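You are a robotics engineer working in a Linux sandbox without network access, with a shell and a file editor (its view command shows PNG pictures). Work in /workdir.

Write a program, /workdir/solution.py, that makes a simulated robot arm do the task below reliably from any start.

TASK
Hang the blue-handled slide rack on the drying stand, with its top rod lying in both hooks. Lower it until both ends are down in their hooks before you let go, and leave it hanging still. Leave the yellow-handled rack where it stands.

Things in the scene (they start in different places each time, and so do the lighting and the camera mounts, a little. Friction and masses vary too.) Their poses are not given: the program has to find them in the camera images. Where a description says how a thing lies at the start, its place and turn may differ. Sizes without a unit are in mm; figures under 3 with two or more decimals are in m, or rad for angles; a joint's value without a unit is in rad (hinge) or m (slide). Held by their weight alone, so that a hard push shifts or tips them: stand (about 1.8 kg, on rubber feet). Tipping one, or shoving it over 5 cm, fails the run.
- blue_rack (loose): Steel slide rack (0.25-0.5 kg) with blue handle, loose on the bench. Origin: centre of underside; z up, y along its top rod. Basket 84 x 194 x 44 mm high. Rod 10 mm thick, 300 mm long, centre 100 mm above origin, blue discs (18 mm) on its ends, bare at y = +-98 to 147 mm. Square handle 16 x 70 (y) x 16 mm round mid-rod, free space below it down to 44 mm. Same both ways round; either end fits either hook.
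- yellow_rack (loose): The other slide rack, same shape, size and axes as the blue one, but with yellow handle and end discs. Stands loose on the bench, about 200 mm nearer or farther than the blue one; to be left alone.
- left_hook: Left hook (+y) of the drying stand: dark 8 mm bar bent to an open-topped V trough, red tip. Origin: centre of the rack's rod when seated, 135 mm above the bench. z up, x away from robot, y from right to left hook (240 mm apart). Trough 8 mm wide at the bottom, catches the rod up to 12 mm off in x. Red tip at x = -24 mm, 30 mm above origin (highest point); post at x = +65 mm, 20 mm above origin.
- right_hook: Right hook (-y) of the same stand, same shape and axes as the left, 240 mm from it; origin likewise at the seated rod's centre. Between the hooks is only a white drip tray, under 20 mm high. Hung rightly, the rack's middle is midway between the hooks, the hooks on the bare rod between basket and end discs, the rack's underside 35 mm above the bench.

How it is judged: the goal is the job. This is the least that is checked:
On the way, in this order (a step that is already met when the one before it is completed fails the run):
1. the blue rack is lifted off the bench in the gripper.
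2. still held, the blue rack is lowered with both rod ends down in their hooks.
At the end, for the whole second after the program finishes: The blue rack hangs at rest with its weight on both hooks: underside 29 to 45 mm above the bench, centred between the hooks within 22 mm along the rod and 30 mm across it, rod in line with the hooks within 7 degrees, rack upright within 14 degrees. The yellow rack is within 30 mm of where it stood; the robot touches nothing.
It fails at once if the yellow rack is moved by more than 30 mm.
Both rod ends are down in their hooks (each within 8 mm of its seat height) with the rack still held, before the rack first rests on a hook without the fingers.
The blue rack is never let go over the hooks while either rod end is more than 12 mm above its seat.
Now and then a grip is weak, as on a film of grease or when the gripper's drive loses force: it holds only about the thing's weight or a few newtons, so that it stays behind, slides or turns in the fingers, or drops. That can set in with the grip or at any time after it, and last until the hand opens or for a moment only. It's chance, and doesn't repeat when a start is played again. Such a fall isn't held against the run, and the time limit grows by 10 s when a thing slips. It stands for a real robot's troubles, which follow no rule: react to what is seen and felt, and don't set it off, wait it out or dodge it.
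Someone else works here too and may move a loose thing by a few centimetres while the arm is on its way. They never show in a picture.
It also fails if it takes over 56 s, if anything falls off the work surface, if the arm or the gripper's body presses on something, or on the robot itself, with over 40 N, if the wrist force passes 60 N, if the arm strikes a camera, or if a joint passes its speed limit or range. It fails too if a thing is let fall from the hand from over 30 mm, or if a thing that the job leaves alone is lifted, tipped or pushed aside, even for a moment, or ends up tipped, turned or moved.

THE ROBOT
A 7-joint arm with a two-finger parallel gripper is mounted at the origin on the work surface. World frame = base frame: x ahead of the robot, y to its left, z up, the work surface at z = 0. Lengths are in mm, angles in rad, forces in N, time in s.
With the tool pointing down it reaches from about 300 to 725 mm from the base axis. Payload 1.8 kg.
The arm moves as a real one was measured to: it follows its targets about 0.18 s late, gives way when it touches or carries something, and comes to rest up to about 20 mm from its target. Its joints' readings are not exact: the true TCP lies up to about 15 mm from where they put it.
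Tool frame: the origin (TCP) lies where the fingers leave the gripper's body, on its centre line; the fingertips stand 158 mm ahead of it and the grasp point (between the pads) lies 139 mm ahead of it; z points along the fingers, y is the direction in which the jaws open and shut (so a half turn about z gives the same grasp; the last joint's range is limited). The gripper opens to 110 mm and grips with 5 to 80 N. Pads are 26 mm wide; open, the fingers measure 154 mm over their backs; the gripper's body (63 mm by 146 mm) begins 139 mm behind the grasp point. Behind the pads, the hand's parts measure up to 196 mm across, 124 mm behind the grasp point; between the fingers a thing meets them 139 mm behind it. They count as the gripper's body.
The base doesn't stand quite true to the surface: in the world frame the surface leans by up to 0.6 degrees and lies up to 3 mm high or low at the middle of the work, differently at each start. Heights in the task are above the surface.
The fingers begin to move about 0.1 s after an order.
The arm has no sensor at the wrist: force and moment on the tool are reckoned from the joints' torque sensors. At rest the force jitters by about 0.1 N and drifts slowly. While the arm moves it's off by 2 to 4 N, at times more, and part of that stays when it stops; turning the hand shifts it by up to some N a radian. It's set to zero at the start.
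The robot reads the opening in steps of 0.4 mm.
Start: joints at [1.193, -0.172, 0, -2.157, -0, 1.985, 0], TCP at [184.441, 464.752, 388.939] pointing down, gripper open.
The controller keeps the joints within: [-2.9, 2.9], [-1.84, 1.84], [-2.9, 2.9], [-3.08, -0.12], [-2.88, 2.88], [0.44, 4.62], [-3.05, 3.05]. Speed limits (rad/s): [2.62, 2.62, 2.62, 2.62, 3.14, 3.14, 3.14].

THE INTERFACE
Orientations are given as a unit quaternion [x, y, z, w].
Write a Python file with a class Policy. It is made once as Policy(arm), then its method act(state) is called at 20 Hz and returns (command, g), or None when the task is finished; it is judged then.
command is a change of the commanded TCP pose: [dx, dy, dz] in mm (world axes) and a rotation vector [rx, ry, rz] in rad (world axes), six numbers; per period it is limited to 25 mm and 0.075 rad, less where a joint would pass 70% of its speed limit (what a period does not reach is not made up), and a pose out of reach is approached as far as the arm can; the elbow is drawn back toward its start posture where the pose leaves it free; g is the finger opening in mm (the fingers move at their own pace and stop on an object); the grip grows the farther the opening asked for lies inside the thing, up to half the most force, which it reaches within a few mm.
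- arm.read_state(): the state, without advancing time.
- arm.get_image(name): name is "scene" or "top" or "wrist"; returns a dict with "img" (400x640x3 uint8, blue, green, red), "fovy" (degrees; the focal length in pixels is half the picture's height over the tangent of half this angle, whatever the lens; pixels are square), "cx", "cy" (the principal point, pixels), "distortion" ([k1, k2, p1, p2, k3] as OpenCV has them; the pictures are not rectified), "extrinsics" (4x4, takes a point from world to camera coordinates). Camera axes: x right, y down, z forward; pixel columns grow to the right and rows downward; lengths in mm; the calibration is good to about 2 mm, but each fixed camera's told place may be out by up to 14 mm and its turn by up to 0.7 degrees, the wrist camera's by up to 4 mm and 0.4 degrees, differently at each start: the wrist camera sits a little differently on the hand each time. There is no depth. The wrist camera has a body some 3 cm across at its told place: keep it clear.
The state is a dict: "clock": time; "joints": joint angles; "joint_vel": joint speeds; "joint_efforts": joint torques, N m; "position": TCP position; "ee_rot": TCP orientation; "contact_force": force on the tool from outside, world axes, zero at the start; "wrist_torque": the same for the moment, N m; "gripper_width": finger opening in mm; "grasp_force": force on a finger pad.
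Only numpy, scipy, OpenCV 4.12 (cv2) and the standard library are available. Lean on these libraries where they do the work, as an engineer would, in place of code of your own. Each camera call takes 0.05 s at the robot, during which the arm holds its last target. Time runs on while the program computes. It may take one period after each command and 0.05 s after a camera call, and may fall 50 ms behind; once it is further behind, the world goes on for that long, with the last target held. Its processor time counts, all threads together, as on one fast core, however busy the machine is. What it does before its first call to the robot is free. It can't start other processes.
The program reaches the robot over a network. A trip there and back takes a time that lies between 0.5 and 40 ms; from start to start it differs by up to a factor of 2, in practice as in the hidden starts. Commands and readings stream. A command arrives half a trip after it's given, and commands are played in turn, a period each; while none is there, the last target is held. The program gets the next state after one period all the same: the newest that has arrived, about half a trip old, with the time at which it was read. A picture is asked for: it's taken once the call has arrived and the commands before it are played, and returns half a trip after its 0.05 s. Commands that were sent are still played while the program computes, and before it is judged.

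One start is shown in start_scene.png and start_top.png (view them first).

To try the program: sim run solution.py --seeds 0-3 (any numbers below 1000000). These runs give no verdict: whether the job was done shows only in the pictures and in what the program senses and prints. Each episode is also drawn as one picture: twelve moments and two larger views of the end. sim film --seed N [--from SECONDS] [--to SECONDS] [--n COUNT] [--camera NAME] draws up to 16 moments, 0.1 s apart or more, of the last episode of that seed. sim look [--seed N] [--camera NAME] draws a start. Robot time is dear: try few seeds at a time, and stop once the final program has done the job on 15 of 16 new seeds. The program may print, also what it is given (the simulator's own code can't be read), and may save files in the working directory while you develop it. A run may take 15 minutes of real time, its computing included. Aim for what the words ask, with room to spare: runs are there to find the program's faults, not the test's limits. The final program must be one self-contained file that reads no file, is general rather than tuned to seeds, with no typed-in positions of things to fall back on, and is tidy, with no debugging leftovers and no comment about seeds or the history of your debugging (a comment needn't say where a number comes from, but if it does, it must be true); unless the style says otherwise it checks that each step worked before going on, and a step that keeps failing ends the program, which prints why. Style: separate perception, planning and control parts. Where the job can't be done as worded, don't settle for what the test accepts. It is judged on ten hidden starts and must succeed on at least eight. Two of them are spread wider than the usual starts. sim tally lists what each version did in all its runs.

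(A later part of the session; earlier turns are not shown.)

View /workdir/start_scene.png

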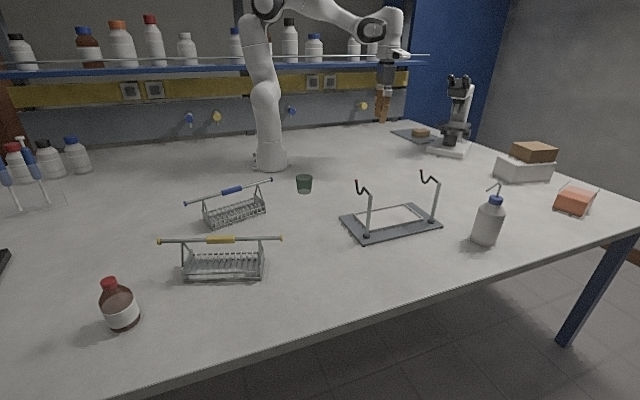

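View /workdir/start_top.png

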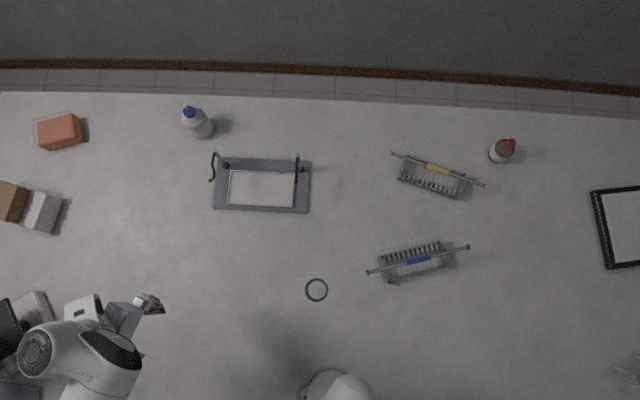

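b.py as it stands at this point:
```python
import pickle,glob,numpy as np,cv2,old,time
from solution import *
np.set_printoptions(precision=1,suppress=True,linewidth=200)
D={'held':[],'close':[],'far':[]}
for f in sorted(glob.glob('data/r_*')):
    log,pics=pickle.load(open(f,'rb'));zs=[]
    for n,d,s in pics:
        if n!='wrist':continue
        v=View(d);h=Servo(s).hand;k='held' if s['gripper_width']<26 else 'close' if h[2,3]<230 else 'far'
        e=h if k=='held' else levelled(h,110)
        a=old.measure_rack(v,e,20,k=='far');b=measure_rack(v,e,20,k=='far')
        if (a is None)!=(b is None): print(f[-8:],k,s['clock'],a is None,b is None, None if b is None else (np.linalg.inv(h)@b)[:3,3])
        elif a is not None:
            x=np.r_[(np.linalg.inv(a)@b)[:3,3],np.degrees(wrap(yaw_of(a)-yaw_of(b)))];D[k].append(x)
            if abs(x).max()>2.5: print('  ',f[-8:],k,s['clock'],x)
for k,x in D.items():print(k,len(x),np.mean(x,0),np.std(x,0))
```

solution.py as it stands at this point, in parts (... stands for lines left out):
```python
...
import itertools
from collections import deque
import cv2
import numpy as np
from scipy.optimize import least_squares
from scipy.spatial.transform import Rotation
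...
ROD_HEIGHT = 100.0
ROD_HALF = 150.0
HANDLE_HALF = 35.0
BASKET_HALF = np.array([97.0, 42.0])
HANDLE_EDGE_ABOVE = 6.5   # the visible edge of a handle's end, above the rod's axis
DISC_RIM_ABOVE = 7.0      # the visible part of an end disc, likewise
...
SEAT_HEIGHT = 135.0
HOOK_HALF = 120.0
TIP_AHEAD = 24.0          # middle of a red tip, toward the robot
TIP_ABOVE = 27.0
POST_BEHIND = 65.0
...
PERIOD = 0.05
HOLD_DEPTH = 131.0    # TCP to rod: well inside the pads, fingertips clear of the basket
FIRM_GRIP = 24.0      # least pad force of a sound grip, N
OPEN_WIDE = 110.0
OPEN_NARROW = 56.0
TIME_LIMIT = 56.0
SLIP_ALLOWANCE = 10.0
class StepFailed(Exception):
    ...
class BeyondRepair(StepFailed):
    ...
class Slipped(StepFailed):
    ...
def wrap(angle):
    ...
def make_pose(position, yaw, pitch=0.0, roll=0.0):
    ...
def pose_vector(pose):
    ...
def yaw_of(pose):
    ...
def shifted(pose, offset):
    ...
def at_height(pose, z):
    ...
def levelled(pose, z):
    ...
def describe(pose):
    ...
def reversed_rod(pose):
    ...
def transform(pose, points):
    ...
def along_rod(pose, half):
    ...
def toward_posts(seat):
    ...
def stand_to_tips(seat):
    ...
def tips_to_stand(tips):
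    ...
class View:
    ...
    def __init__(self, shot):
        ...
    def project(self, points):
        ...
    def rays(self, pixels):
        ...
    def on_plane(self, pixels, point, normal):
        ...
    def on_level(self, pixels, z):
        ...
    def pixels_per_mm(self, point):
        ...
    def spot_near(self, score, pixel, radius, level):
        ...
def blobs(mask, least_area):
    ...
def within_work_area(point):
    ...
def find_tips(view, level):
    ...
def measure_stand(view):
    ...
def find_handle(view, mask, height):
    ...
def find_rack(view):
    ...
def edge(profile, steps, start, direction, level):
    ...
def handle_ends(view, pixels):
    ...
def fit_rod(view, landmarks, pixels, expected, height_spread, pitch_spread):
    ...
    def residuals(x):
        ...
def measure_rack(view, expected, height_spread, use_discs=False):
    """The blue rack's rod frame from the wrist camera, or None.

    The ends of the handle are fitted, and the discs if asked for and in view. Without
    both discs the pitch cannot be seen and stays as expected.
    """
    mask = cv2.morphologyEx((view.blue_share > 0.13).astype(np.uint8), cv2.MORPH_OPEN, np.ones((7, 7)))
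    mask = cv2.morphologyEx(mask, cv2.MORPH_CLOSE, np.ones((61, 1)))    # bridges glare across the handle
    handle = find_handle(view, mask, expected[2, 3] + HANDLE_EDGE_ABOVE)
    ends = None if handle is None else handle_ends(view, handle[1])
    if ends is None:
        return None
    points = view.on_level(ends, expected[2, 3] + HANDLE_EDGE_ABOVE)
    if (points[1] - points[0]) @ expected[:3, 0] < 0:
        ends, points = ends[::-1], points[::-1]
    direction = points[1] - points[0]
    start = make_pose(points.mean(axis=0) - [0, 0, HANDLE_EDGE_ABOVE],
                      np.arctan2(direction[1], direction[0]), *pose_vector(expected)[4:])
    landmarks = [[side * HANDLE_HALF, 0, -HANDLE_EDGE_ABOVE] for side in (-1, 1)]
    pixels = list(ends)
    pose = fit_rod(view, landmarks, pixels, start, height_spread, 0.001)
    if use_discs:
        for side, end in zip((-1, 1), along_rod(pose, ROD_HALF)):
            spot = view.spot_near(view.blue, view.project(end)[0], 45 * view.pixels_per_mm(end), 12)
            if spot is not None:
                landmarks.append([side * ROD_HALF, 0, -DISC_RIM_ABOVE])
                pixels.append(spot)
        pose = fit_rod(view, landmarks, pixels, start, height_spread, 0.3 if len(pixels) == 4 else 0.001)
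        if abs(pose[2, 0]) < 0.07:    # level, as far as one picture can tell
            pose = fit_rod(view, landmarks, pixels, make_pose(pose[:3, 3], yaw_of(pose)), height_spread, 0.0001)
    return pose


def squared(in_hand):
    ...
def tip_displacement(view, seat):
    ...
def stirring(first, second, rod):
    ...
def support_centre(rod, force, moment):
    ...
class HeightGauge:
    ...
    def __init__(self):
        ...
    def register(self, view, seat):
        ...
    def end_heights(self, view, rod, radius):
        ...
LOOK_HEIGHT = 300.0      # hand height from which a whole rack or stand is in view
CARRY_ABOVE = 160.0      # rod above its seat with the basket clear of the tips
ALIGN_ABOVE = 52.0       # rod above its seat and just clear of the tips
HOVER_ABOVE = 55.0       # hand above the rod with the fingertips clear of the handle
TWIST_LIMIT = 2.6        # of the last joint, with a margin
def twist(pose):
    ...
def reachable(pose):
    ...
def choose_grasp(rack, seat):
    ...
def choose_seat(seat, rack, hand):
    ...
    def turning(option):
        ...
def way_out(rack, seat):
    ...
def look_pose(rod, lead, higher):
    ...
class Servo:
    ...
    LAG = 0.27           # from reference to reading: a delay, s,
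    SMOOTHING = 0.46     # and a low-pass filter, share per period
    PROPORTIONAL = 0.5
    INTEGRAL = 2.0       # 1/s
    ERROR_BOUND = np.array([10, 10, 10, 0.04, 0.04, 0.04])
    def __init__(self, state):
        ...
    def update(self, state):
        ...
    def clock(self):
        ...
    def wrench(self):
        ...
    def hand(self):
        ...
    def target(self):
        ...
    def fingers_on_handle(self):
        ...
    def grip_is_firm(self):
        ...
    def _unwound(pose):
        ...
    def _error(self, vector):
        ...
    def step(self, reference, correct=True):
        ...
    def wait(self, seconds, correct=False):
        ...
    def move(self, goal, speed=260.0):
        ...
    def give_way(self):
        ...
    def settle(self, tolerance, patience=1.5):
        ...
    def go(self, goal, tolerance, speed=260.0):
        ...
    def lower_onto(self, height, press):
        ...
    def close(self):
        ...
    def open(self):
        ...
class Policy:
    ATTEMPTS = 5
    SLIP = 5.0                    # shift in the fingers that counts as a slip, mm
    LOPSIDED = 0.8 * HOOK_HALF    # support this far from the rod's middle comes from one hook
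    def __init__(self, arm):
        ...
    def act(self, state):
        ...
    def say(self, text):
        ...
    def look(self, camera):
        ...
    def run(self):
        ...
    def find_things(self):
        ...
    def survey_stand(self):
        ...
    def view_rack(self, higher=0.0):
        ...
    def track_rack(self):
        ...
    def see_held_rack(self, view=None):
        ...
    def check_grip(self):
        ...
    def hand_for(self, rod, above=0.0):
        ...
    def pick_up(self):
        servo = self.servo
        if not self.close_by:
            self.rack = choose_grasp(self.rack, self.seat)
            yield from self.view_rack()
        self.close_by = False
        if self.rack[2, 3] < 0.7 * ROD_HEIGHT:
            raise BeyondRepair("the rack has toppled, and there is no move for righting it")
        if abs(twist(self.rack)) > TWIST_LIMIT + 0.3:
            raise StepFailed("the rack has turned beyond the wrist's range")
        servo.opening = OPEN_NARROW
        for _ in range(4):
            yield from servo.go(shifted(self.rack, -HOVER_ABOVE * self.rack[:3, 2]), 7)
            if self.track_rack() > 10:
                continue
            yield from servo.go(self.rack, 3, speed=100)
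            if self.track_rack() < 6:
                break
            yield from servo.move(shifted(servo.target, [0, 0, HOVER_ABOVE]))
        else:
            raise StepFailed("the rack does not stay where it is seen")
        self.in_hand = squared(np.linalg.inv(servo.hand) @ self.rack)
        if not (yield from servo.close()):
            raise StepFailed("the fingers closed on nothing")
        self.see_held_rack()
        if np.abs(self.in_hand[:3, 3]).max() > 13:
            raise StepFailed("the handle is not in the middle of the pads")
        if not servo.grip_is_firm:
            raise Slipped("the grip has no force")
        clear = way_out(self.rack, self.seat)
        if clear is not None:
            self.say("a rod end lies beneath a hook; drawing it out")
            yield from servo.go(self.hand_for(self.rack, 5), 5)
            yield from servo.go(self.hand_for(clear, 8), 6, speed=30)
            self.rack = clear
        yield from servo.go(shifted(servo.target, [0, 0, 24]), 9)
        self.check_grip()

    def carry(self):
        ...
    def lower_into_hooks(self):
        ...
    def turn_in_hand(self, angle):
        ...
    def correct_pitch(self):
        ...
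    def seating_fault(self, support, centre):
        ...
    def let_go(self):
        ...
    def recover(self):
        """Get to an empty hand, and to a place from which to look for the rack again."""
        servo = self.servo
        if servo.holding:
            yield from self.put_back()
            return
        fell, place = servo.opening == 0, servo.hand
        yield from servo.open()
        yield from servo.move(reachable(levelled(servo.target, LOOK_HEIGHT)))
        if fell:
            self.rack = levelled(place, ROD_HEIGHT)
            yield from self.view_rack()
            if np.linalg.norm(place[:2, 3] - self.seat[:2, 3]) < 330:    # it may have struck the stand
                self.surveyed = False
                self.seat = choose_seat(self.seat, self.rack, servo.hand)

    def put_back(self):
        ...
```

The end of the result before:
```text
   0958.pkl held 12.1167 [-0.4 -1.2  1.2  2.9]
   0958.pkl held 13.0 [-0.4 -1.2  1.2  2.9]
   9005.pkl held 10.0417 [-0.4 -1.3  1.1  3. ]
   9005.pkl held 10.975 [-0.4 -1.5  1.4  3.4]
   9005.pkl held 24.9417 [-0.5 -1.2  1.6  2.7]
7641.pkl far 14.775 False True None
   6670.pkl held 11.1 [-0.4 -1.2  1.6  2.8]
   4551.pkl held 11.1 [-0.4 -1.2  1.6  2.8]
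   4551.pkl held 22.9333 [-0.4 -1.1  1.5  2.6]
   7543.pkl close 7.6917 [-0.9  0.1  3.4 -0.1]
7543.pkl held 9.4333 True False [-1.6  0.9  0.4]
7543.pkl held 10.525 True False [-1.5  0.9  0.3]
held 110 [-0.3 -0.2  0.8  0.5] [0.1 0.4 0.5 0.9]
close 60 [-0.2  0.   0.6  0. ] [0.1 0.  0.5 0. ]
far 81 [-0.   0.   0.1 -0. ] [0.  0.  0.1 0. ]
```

```bash
cd /workdir; python3 - <<'E'
s=open('solution.py').read()
a='''    mask = cv2.morphologyEx(mask, cv2.MORPH_CLOSE, np.ones((61, 1)))    # bridges glare across the handle
    handle = find_handle(view, mask, expected[2, 3] + HANDLE_EDGE_ABOVE)
'''
assert a in s
s=s.replace(a,'''    bridged = cv2.morphologyEx(mask, cv2.MORPH_CLOSE, np.ones((61, 1)))    # over glare across the handle
    height = expected[2, 3] + HANDLE_EDGE_ABOVE
    handle = find_handle(view, bridged, height) or find_handle(view, mask, height)
''').replace("view.on_level(ends, expected[2, 3] + HANDLE_EDGE_ABOVE)","view.on_level(ends, height)")
open('solution.py','w').write(s)
E
python3 b.py | grep -v '^  '; cat > c.py <<'E'
import pickle,glob,numpy as np,cv2
from solution import *
o=[];best=[]
for f in sorted(glob.glob('data/r_*')):
    log,pics=pickle.load(open(f,'rb'))
    for n,d,s in pics:
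        if n!='wrist':continue
        v=View(d);m=cv2.morphologyEx((v.blue_share>.13).astype(np.uint8),cv2.MORPH_OPEN,np.ones((7,7)))
        if (f.endswith('7641.pkl') and abs(s['clock']-14.775)<.01): o+=[d['img'],cv2.cvtColor(np.clip(v.blue_share*800,0,255).astype(np.uint8),8)]
        best.append((m.sum(),d['img'],v.blue_share,f[-8:]))
best.sort(key=lambda b:-b[0]);print([(int(b[0]),b[3]) for b in best[:8]])
b=best[0];o+=[b[1],cv2.cvtColor(np.clip(b[2]*800,0,255).astype(np.uint8),8)]
cv2.imwrite('m.png',np.vstack([np.hstack(o[:2]),np.hstack(o[2:])]))
E
python3 c.py
```

View /workdir/m.png

```text
7641.pkl far 14.775 False True None
7543.pkl held 9.4333 True False [-1.6  0.9  0.4]
7543.pkl held 10.525 True False [-1.5  0.9  0.3]
held 110 [-0.3 -0.2  0.8  0.5] [0.1 0.4 0.5 0.9]
close 60 [-0.2  0.   0.6  0. ] [0.1 0.  0.5 0. ]
far 81 [-0.   0.   0.1 -0. ] [0.  0.  0.1 0. ]
[(0, '2611.pkl'), (0, '0958.pkl'), (0, '2974.pkl'), (0, '9005.pkl'), (0, '6312.pkl'), (0, '0689.pkl'), (0, '2994.pkl'), (0, '5857.pkl')]
/workdir/c.py:11: RuntimeWarning: overflow encountered in scalar negative
  best.sort(key=lambda b:-b[0]);print([(int(b[0]),b[3]) for b in best[:8]])
```

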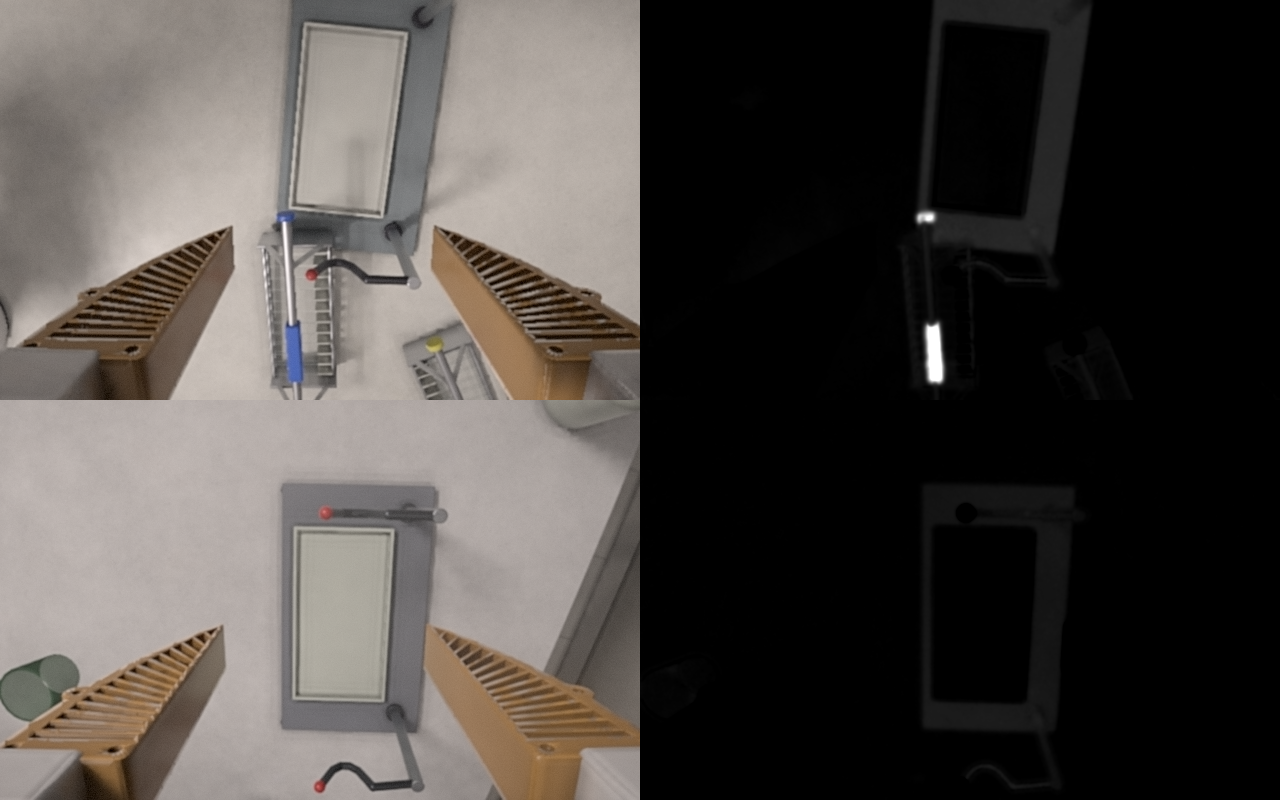

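```bash
cd /workdir; python3 - <<'E'
s=open('solution.py').read()
def rep(a,b):
    global s
    assert a in s,a
    s=s.replace(a,b)
rep('''    bridged = cv2.morphologyEx(mask, cv2.MORPH_CLOSE, np.ones((61, 1)))    # over glare across the handle
''','''    # The handle runs up the picture, and glare may cut across it.
    bridged = mask | cv2.morphologyEx(mask, cv2.MORPH_CLOSE, np.ones((61, 1)), borderValue=0)
''')
rep('''            yield from self.view_rack()
            if np.linalg.norm(place''','''            yield from self.view_rack(higher=60)
            if np.linalg.norm(place''')
open('solution.py','w').write(s)
E
python3 b.py | grep -v '^  '; awk 'length>120{print FNR}' solution.py; sim run solution.py --seeds 200-207
```

```text
7543.pkl held 9.4333 True False [-1.6  0.9  0.4]
7543.pkl held 10.525 True False [-1.5  0.9  0.3]
held 110 [-0.3 -0.2  0.8  0.5] [0.1 0.4 0.5 0.9]
close 60 [-0.2  0.   0.6  0. ] [0.1 0.  0.5 0. ]
far 82 [-0.   0.   0.1 -0. ] [0.  0.  0.1 0. ]
seed 200: ran (28.67 s)
  peaks (forces smoothed over 0.04 s; joint_speed as a share of its limit): {'wrist_N': 12.17, 'joint_speed': 0.26}
  printed:
      3.0 s  hooks at (571, 185, 138) mm, yaw 79, pitch 0 degrees
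      5.7 s  rack at (438, -194, 102) mm, yaw 44, pitch 0 degrees
     10.1 s  attempt 1 failed: the rack slides in the fingers
     23.6 s  rod -1 mm above and -1 mm across its seat, borne with 13 N at -20 mm from its middle
     26.8 s  rack at (572, 181, 140) mm, yaw 79, pitch 0 degrees
     27.4 s  done: the rack hangs in both hooks
seed 201: ran (30.02 s)
  peaks (forces smoothed over 0.04 s; joint_speed as a share of its limit): {'wrist_N': 10.41, 'joint_speed': 0.32}
  printed:
      3.0 s  hooks at (635, 218, 138) mm, yaw 92, pitch 0 degrees
      6.2 s  rack at (474, -357, 97) mm, yaw -15, pitch 0 degrees
     11.0 s  attempt 1 failed: the rack slides in the fingers
     25.4 s  rod -0 mm above and -1 mm across its seat, borne with 13 N at -23 mm from its middle
     28.2 s  rack at (636, 214, 138) mm, yaw 92, pitch 0 degrees
     28.7 s  done: the rack hangs in both hooks
seed 202: ran (25.04 s)
  peaks (forces smoothed over 0.04 s; joint_speed as a share of its limit): {'wrist_N': 9.59, 'joint_speed': 0.51}
  printed:
      3.0 s  hooks at (450, 93, 135) mm, yaw 96, pitch 0 degrees
      5.8 s  rack at (664, -299, 103) mm, yaw 111, pitch 0 degrees
     18.6 s  rod 2 mm above and -2 mm across its seat, borne with 12 N at 17 mm from its middle
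     21.2 s  rack at (450, 88, 135) mm, yaw 96, pitch 0 degrees
     23.7 s  done: the rack hangs in both hooks
seed 203: ran (28.59 s)
  peaks (forces smoothed over 0.04 s; joint_speed as a share of its limit): {'wrist_N': 11.24, 'joint_speed': 0.36}; upsets: ['blue_rack was moved 23 mm at 6.0 s']
  printed:
      2.9 s  hooks at (603, 237, 138) mm, yaw 80, pitch 0 degrees
      5.2 s  rack at (542, -205, 104) mm, yaw 117, pitch 0 degrees
      9.6 s  attempt 1 failed: the grip has no force
     23.2 s  rod -0 mm above and -2 mm across its seat, borne with 13 N at -50 mm from its middle
     26.3 s  rack at (604, 233, 137) mm, yaw 80, pitch 0 degrees
     27.3 s  done: the rack hangs in both hooks
seed 204: ran (22.73 s)
  peaks (forces smoothed over 0.04 s; joint_speed as a share of its limit): {'wrist_N': 10.61, 'joint_speed': 0.27}
  printed:
      2.9 s  hooks at (487, 170, 139) mm, yaw 80, pitch 0 degrees
      5.8 s  rack at (409, -152, 101) mm, yaw -37, pitch 0 degrees
     18.2 s  rod 1 mm above and -2 mm across its seat, borne with 13 N at -27 mm from its middle
     20.9 s  rack at (487, 166, 140) mm, yaw 80, pitch 0 degrees
     21.4 s  done: the rack hangs in both hooks
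seed 205: ran (24.37 s)
  peaks (forces smoothed over 0.04 s; joint_speed as a share of its limit): {'wrist_N': 7.93, 'joint_speed': 0.27}; upsets: ['blue_rack was moved 21 mm at 6.6 s']
  printed:
      2.9 s  hooks at (512, 191, 140) mm, yaw 79, pitch 0 degrees
      5.9 s  rack at (324, -318, 104) mm, yaw 78, pitch 0 degrees
     19.7 s  rod -0 mm above and -3 mm across its seat, borne with 13 N at -15 mm from its middle
     22.5 s  rack at (513, 188, 141) mm, yaw 79, pitch 0 degrees
     23.1 s  done: the rack hangs in both hooks
seed 206: ran (23.85 s)
  peaks (forces smoothed over 0.04 s; joint_speed as a share of its limit): {'wrist_N': 6.4, 'joint_speed': 0.28}; upsets: ['blue_rack was moved 22 mm at 6.1 s']
  printed:
      3.0 s  hooks at (565, 114, 136) mm, yaw 84, pitch 0 degrees
      5.3 s  rack at (659, -163, 104) mm, yaw 57, pitch 0 degrees
     19.0 s  rod -0 mm above and -1 mm across its seat, borne with 11 N at 37 mm from its middle
     22.0 s  rack at (566, 110, 137) mm, yaw 84, pitch 0 degrees
     22.5 s  done: the rack hangs in both hooks
seed 207: ran (22.77 s)
  peaks (forces smoothed over 0.04 s; joint_speed as a share of its limit): {'wrist_N': 11.14, 'joint_speed': 0.35}; upsets: ['blue_rack was moved 16 mm at 4.4 s']
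  printed:
      3.0 s  hooks at (597, 179, 142) mm, yaw 92, pitch 0 degrees
      5.6 s  rack at (733, -95, 108) mm, yaw 58, pitch 0 degrees
     17.9 s  rod -2 mm above and -1 mm across its seat, borne with 13 N at -9 mm from its middle
     20.9 s  rack at (598, 175, 143) mm, yaw 92, pitch 0 degrees
     21.4 s  done: the rack hangs in both hooks
seed 200 drawn, picture: /workdir/pics/film_34_200.png
seed 201 drawn, picture: /workdir/pics/film_34_201.png
seed 202 drawn, picture: /workdir/pics/film_34_202.png
seed 203 drawn, picture: /workdir/pics/film_34_203.png
seed 204 drawn, picture: /workdir/pics/film_34_204.png
seed 205 drawn, picture: /workdir/pics/film_34_205.png
seed 206 drawn, picture: /workdir/pics/film_34_206.png
seed 207 drawn, picture: /workdir/pics/film_34_207.png
8 run
```

```bash
cd /workdir; sim film --seed 200 --from 8.9 --to 10.1 --n 4 --camera wrist; sim film --seed 201 --from 9.8 --to 11 --n 4 --camera wrist; sim film --seed 202 --from 21.4 --to 25 --n 16 --camera wrist; python3 -c "
import cv2,glob,numpy as np
a,b=[cv2.imread(glob.glob(f'pics/part_*_{s}.png')[-1]) for s in (200,201)]
cv2.imwrite('m.png',cv2.resize(np.hstack([a,b]),None,fx=.75,fy=.75))
c=cv2.imread(glob.glob('pics/part_*_202.png')[-1]);print(c.shape)"; ls pics/part*202*
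```

View /workdir/m.png

```text
picture: /workdir/pics/part_4_200.png
picture: /workdir/pics/part_5_201.png
picture: /workdir/pics/part_6_202.png
(900, 1200, 3)
pics/part_6_202.png
```

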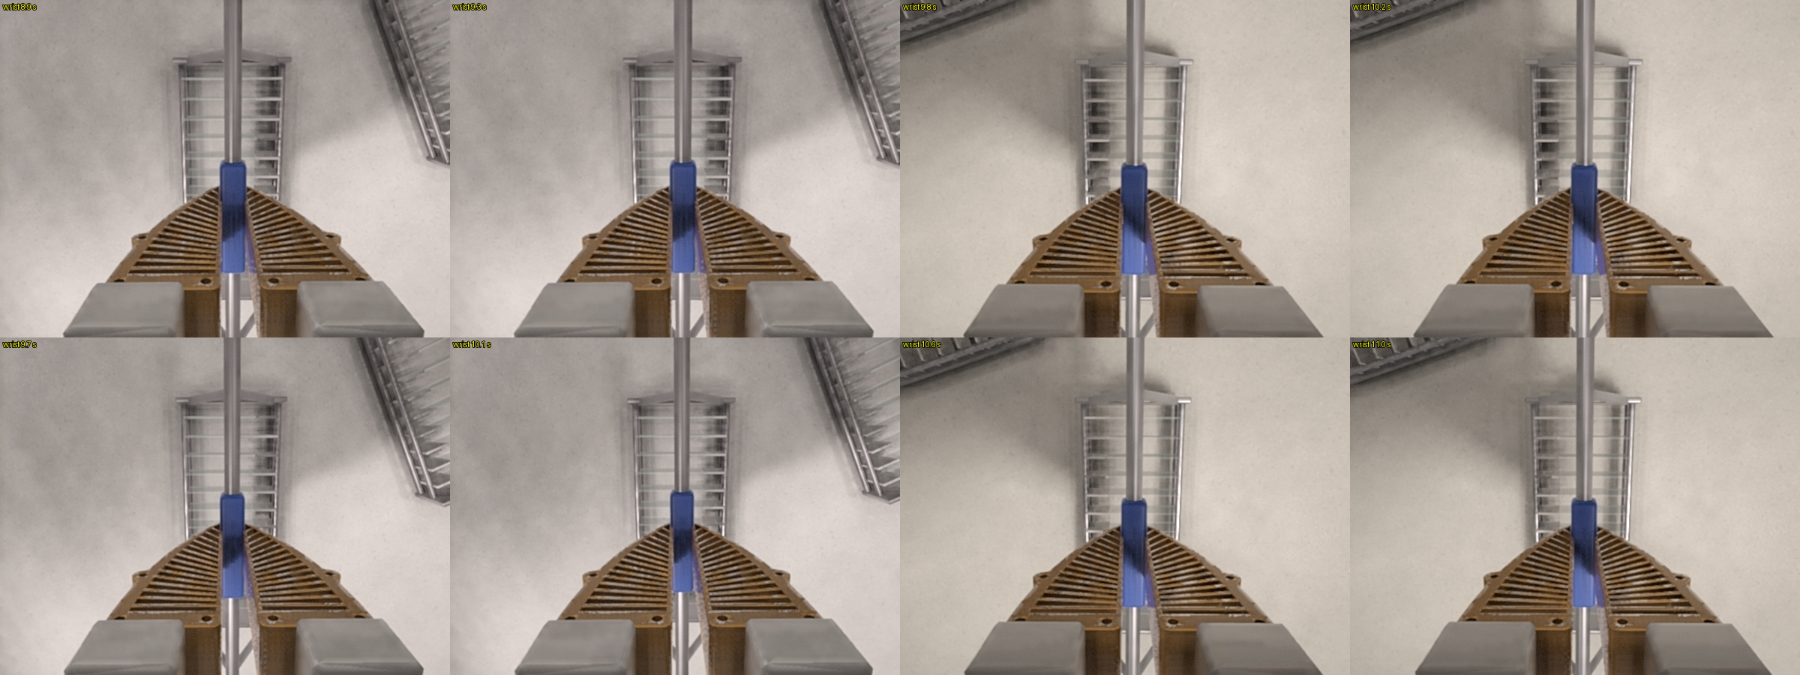

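View /workdir/pics/part_6_202.png

```bash
cd /workdir; python3 -c "
import cv2,numpy as np
c=cv2.imread('pics/part_6_202.png',0).astype(np.float32)
F=[c[i*225:(i+1)*225,j*300:(j+1)*300] for i in range(4) for j in range(4)]
for f in F:
    print([np.round(cv2.phaseCorrelate(F[-1][w].copy(),f[w].copy(),cv2.createHanningWindow(f[w].shape[::-1],5))[0],2).tolist() for w in (np.s_[75:150,130:180],np.s_[30:70,160:210])])"
```

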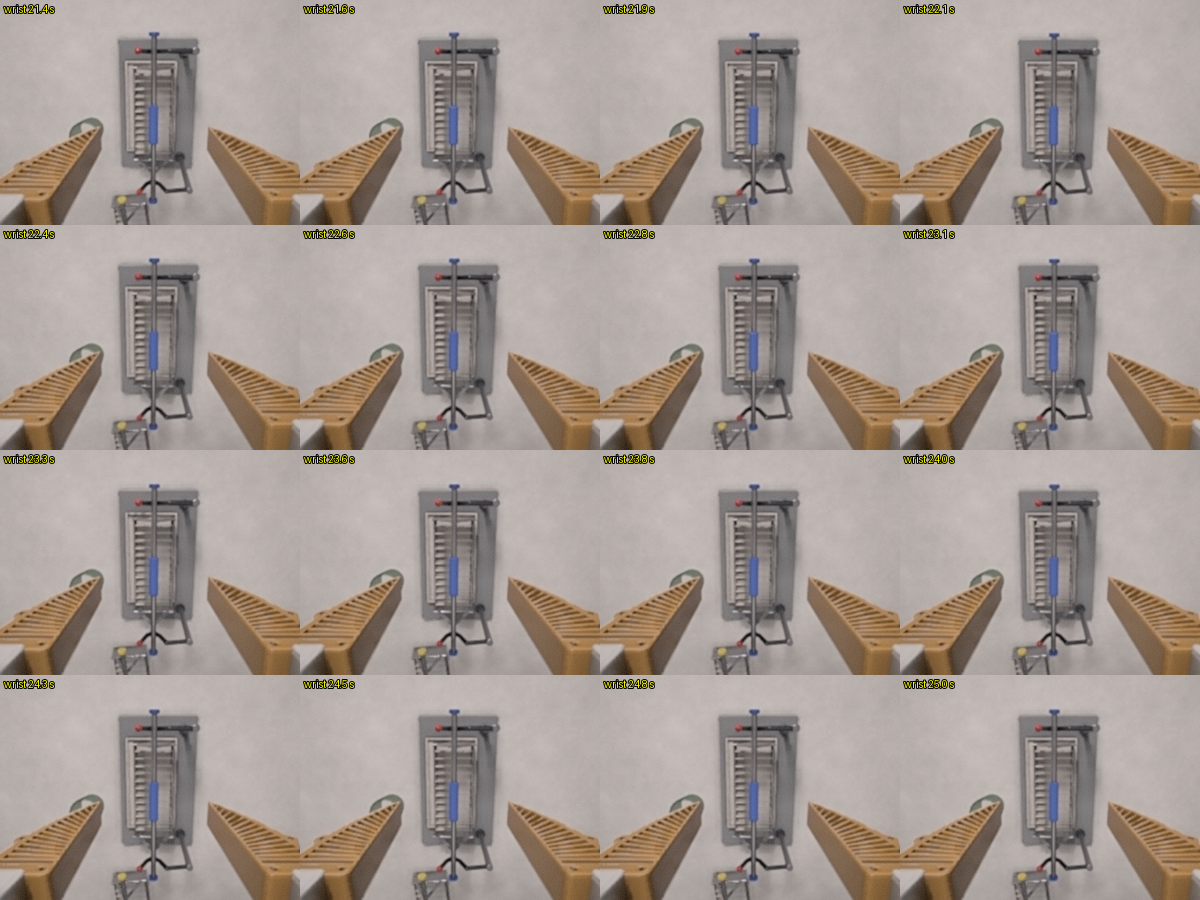

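```text
[[-0.43, -0.82], [-0.1, -1.47]]
[[-0.28, -0.41], [-0.12, -1.28]]
[[-0.32, -0.21], [0.05, -1.49]]
[[-0.41, -0.34], [0.04, -1.12]]
[[-0.35, -0.28], [0.16, -0.89]]
[[-0.14, -0.15], [0.17, -0.8]]
[[-0.04, -0.01], [0.12, -0.73]]
[[-0.25, 0.27], [0.02, -0.47]]
[[-0.09, 0.4], [0.03, -0.37]]
[[0.02, 0.37], [0.12, -0.06]]
[[-0.04, 0.46], [-0.12, 0.09]]
[[-0.05, 0.48], [-0.03, -0.01]]
[[-0.08, 0.46], [0.0, 0.03]]
[[-0.02, 0.46], [0.03, -0.02]]
[[-0.02, 0.48], [0.0, 0.04]]
[[-0.0, 0.5], [0.0, 0.0]]
```

```bash
cd /workdir; sim run solution.py --seeds 208-215; sim tally
```

```text
seed 208: ran (23.83 s)
  peaks (forces smoothed over 0.04 s; joint_speed as a share of its limit): {'wrist_N': 11.25, 'joint_speed': 0.3}
  printed:
      3.2 s  hooks at (651, 153, 144) mm, yaw 91, pitch 0 degrees
      5.5 s  rack at (681, -171, 106) mm, yaw 1, pitch 0 degrees
     19.2 s  rod -1 mm above and -1 mm across its seat, borne with 14 N at -43 mm from its middle
     22.0 s  rack at (653, 150, 144) mm, yaw 91, pitch 0 degrees
     22.5 s  done: the rack hangs in both hooks
seed 209: ran (23.16 s)
  peaks (forces smoothed over 0.04 s; joint_speed as a share of its limit): {'wrist_N': 5.88, 'joint_speed': 0.34}
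  printed:
      2.5 s  hooks at (548, 263, 141) mm, yaw 73, pitch 0 degrees
      5.3 s  rack at (695, -151, 107) mm, yaw 7, pitch 0 degrees
     18.6 s  rod 0 mm above and -3 mm across its seat, borne with 9 N at 34 mm from its middle
     21.3 s  rack at (549, 261, 142) mm, yaw 73, pitch 0 degrees
     21.8 s  done: the rack hangs in both hooks
seed 210: ran (24.6 s)
  peaks (forces smoothed over 0.04 s; joint_speed as a share of its limit): {'wrist_N': 12.79, 'joint_speed': 0.33}; upsets: ['blue_rack was moved 23 mm at 6.8 s']
  printed:
      3.0 s  hooks at (548, 142, 137) mm, yaw 94, pitch 0 degrees
      6.1 s  rack at (577, -277, 102) mm, yaw -15, pitch 0 degrees
     20.0 s  rod 0 mm above and -2 mm across its seat, borne with 13 N at 11 mm from its middle
     22.8 s  rack at (549, 138, 138) mm, yaw 94, pitch 0 degrees
     23.3 s  done: the rack hangs in both hooks
seed 211: ran (22.88 s)
  peaks (forces smoothed over 0.04 s; joint_speed as a share of its limit): {'wrist_N': 9.84, 'joint_speed': 0.32}; upsets: ['blue_rack was moved 22 mm at 6.2 s']
  printed:
      2.8 s  hooks at (505, 228, 138) mm, yaw 94, pitch 0 degrees
      5.4 s  rack at (509, -99, 104) mm, yaw 100, pitch 0 degrees
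     18.4 s  rod 1 mm above and -1 mm across its seat, borne with 12 N at -8 mm from its middle
     21.1 s  rack at (506, 224, 140) mm, yaw 94, pitch 0 degrees
     21.6 s  done: the rack hangs in both hooks
seed 212: ran (22.34 s)
  peaks (forces smoothed over 0.04 s; joint_speed as a share of its limit): {'wrist_N': 8.51, 'joint_speed': 0.34}
  printed:
      3.2 s  hooks at (592, 123, 145) mm, yaw 99, pitch 0 degrees
      5.3 s  rack at (579, -250, 112) mm, yaw 78, pitch 0 degrees
     17.9 s  rod -1 mm above and -1 mm across its seat, borne with 11 N at 29 mm from its middle
     20.5 s  rack at (593, 117, 145) mm, yaw 99, pitch 0 degrees
     21.0 s  done: the rack hangs in both hooks
seed 213: ran (23.05 s)
  peaks (forces smoothed over 0.04 s; joint_speed as a share of its limit): {'wrist_N': 12.52, 'joint_speed': 0.27}
  printed:
      2.4 s  hooks at (552, 285, 141) mm, yaw 86, pitch 0 degrees
      5.3 s  rack at (467, -196, 103) mm, yaw -1, pitch 0 degrees
     18.4 s  rod -1 mm above and -2 mm across its seat, borne with 14 N at -23 mm from its middle
     21.2 s  rack at (553, 283, 142) mm, yaw 85, pitch 0 degrees
     21.7 s  done: the rack hangs in both hooks
seed 214: ran (23.87 s)
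  peaks (forces smoothed over 0.04 s; joint_speed as a share of its limit): {'wrist_N': 15.31, 'joint_speed': 0.35}; upsets: ['blue_rack was moved 24 mm at 5.5 s']
  printed:
      2.9 s  hooks at (444, 196, 139) mm, yaw 103, pitch 0 degrees
      4.9 s  rack at (569, -118, 106) mm, yaw 98, pitch 0 degrees
     18.4 s  rod 2 mm above and -2 mm across its seat, borne with 15 N at 6 mm from its middle
     21.0 s  rack at (446, 192, 140) mm, yaw 103, pitch 0 degrees
     22.6 s  done: the rack hangs in both hooks
seed 215: ran (24.89 s)
  peaks (forces smoothed over 0.04 s; joint_speed as a share of its limit): {'wrist_N': 10.62, 'joint_speed': 0.41}; upsets: ['blue_rack was moved 25 mm at 7.1 s']
  printed:
      3.8 s  hooks at (681, 113, 134) mm, yaw -79, pitch 0 degrees
      6.6 s  rack at (386, -188, 102) mm, yaw -68, pitch 0 degrees
     20.1 s  rod 1 mm above and 0 mm across its seat, borne with 13 N at -3 mm from its middle
     23.1 s  rack at (683, 109, 135) mm, yaw -79, pitch 0 degrees
     23.6 s  done: the rack hangs in both hooks
seed 208 drawn, picture: /workdir/pics/film_42_208.png
seed 209 drawn, picture: /workdir/pics/film_42_209.png
seed 210 drawn, picture: /workdir/pics/film_42_210.png
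seed 211 drawn, picture: /workdir/pics/film_42_211.png
seed 212 drawn, picture: /workdir/pics/film_42_212.png
seed 213 drawn, picture: /workdir/pics/film_42_213.png
seed 214 drawn, picture: /workdir/pics/film_42_214.png
seed 215 drawn, picture: /workdir/pics/film_42_215.png
8 run
version 1, probe0.py: 2 runs, on seeds 0-1; peak wrist force 0 N, highest fall 0 mm, largest shift of a thing to be left alone 0 mm
version 2, probe1.py: 1 runs, on seeds 3; peak wrist force 5 N, highest fall 0 mm, largest shift of a thing to be left alone 0 mm
version 3, dev.py: 2 runs, on seeds 0-1; peak wrist force 12 N, highest fall 0 mm, largest shift of a thing to be left alone 0 mm
version 4, dev.py: 6 runs, on seeds 4-9; peak wrist force 12 N, highest fall 0 mm, largest shift of a thing to be left alone 0 mm
version 5, dev.py: 1 runs, on seeds 10; peak wrist force 8 N, highest fall 134 mm, largest shift of a thing to be left alone 0 mm
version 6, dev.py: 2 runs, on seeds 11-12; peak wrist force 8 N, highest fall 75 mm, largest shift of a thing to be left alone 0 mm
version 7, dev.py: 1 runs, on seeds 13; peak wrist force 12 N, highest fall 75 mm, largest shift of a thing to be left alone 0 mm
version 8, dev.py: 1 runs, on seeds 14; peak wrist force 24 N, highest fall 40 mm, largest shift of a thing to be left alone 0 mm
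version 9, dev.py: 1 runs, on seeds 14; peak wrist force 10 N, highest fall 40 mm, largest shift of a thing to be left alone 0 mm
version 10, solution.py: 8 runs, on seeds 100-107; peak wrist force 13 N, highest fall 0 mm, largest shift of a thing to be left alone 0 mm
version 11, dev.py: 1 runs, on seeds 106; peak wrist force 10 N, highest fall 0 mm, largest shift of a thing to be left alone 0 mm
version 12, solution.py as it stands: 16 runs, on seeds 200-215; peak wrist force 15 N, highest fall 0 mm, largest shift of a thing to be left alone 0 mm
```

```bash
cd /workdir; python3 -c "
import cv2,glob,numpy as np
I=[]
for s in range(200,216):
    a=cv2.imread(glob.glob(f'pics/film_*_{s}.png')[-1]);I.append(cv2.putText(np.hstack([a[700:1125,220:420],cv2.resize(a[450:675,960:1160],(378,425))]),str(s),(5,20),0,.7,(0,255,255),2))
cv2.imwrite('m.png',cv2.resize(np.vstack([np.hstack(I[i:i+4]) for i in range(0,16,4)]),None,fx=.85,fy=.85))"; grep -nE "DBG|seed|open\(.*['\"]" solution.py; wc -l solution.py
```

View /workdir/m.png

```text
932 solution.py
```

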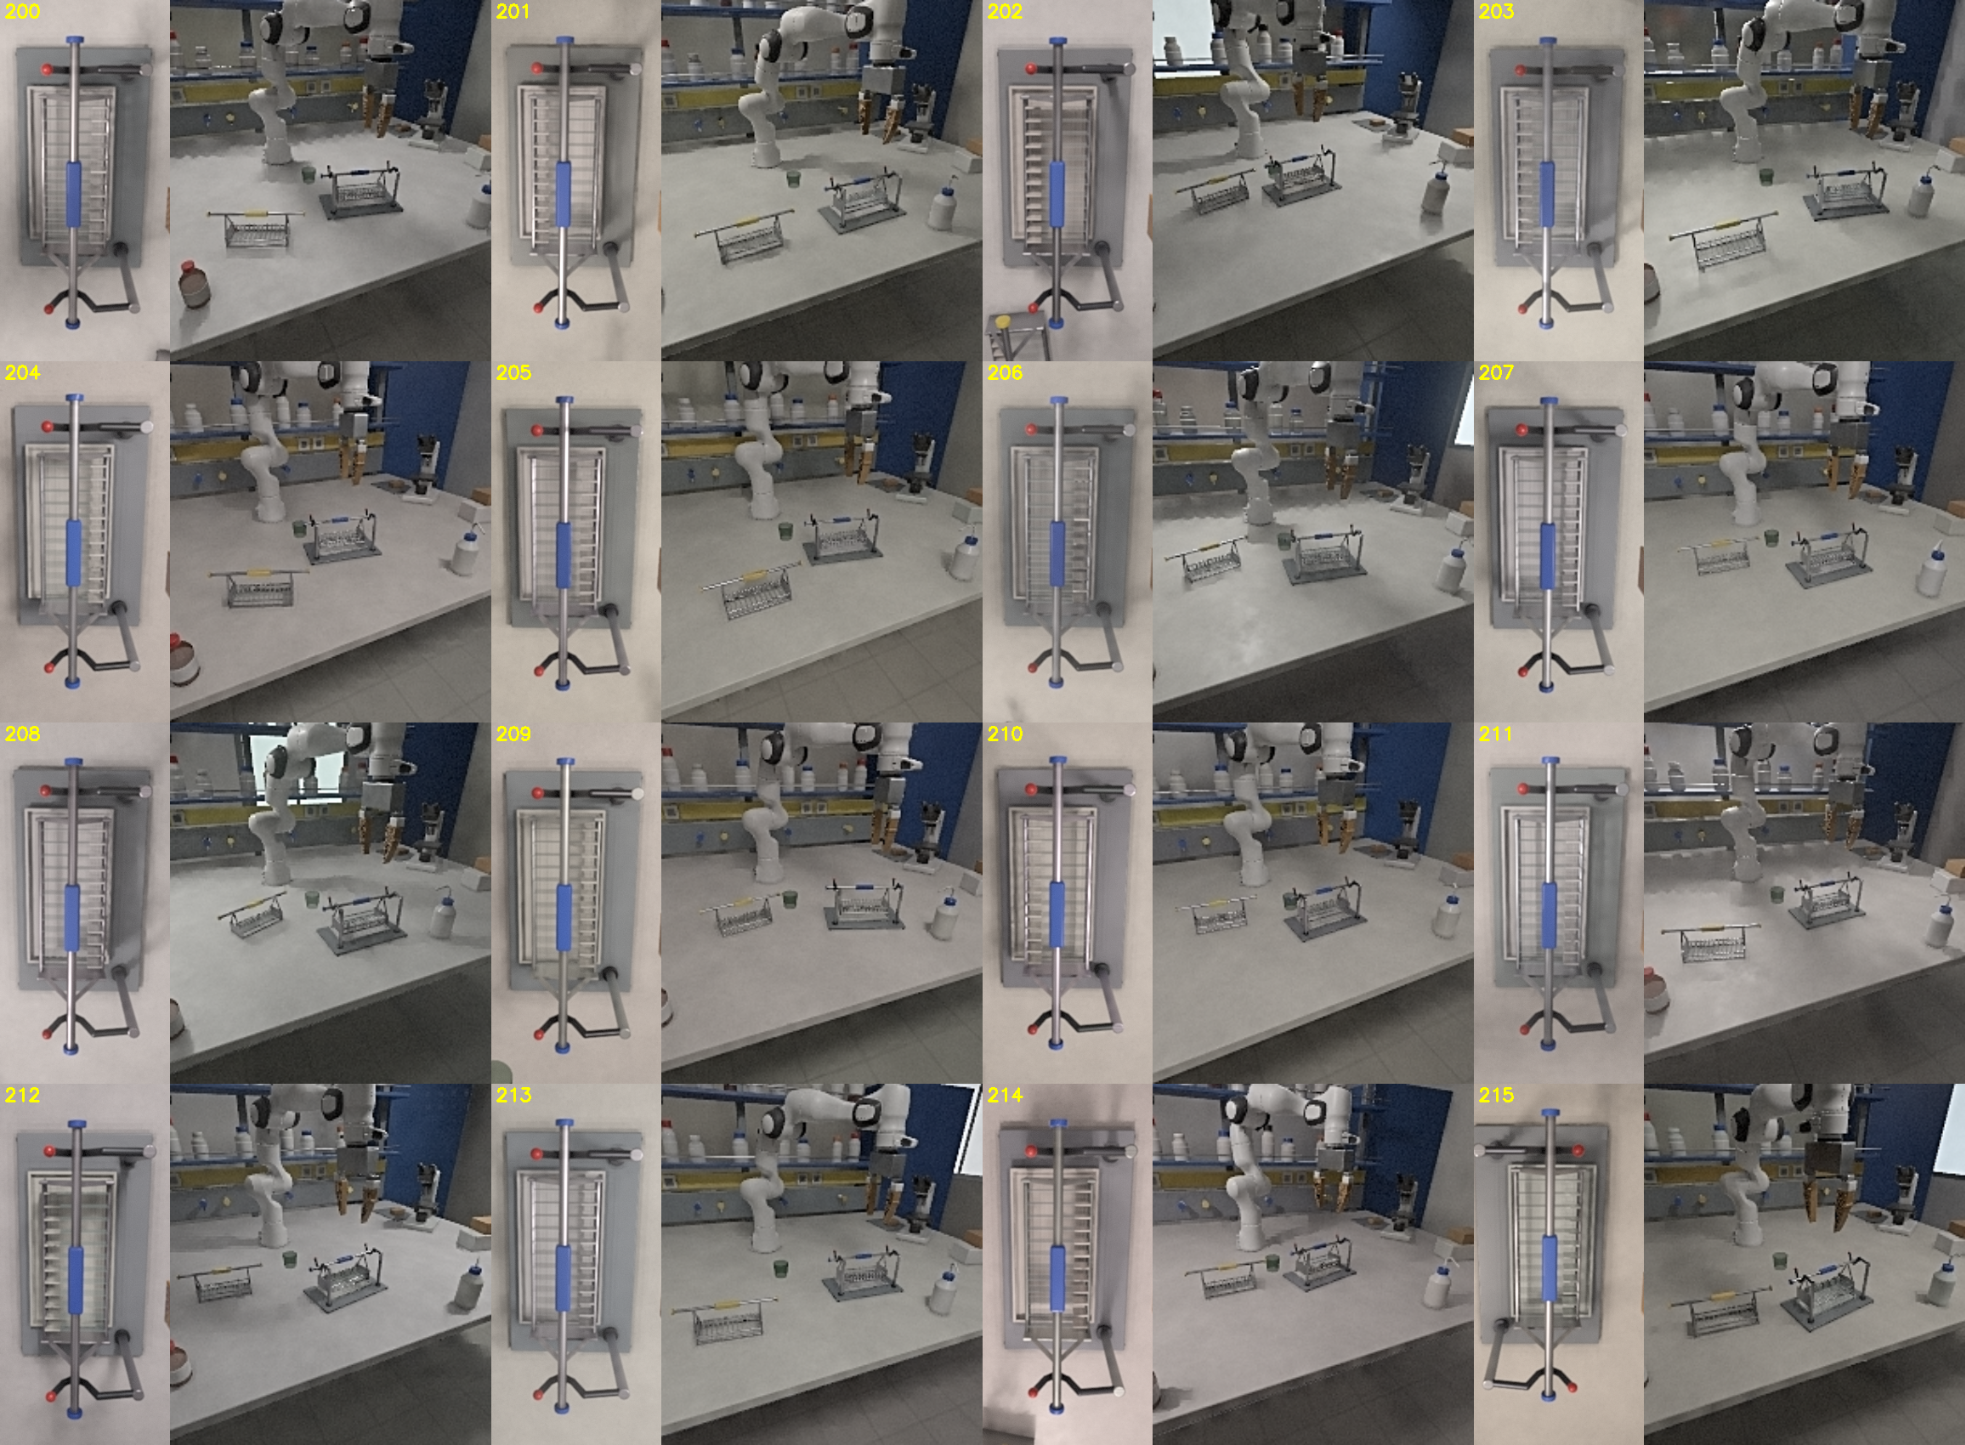

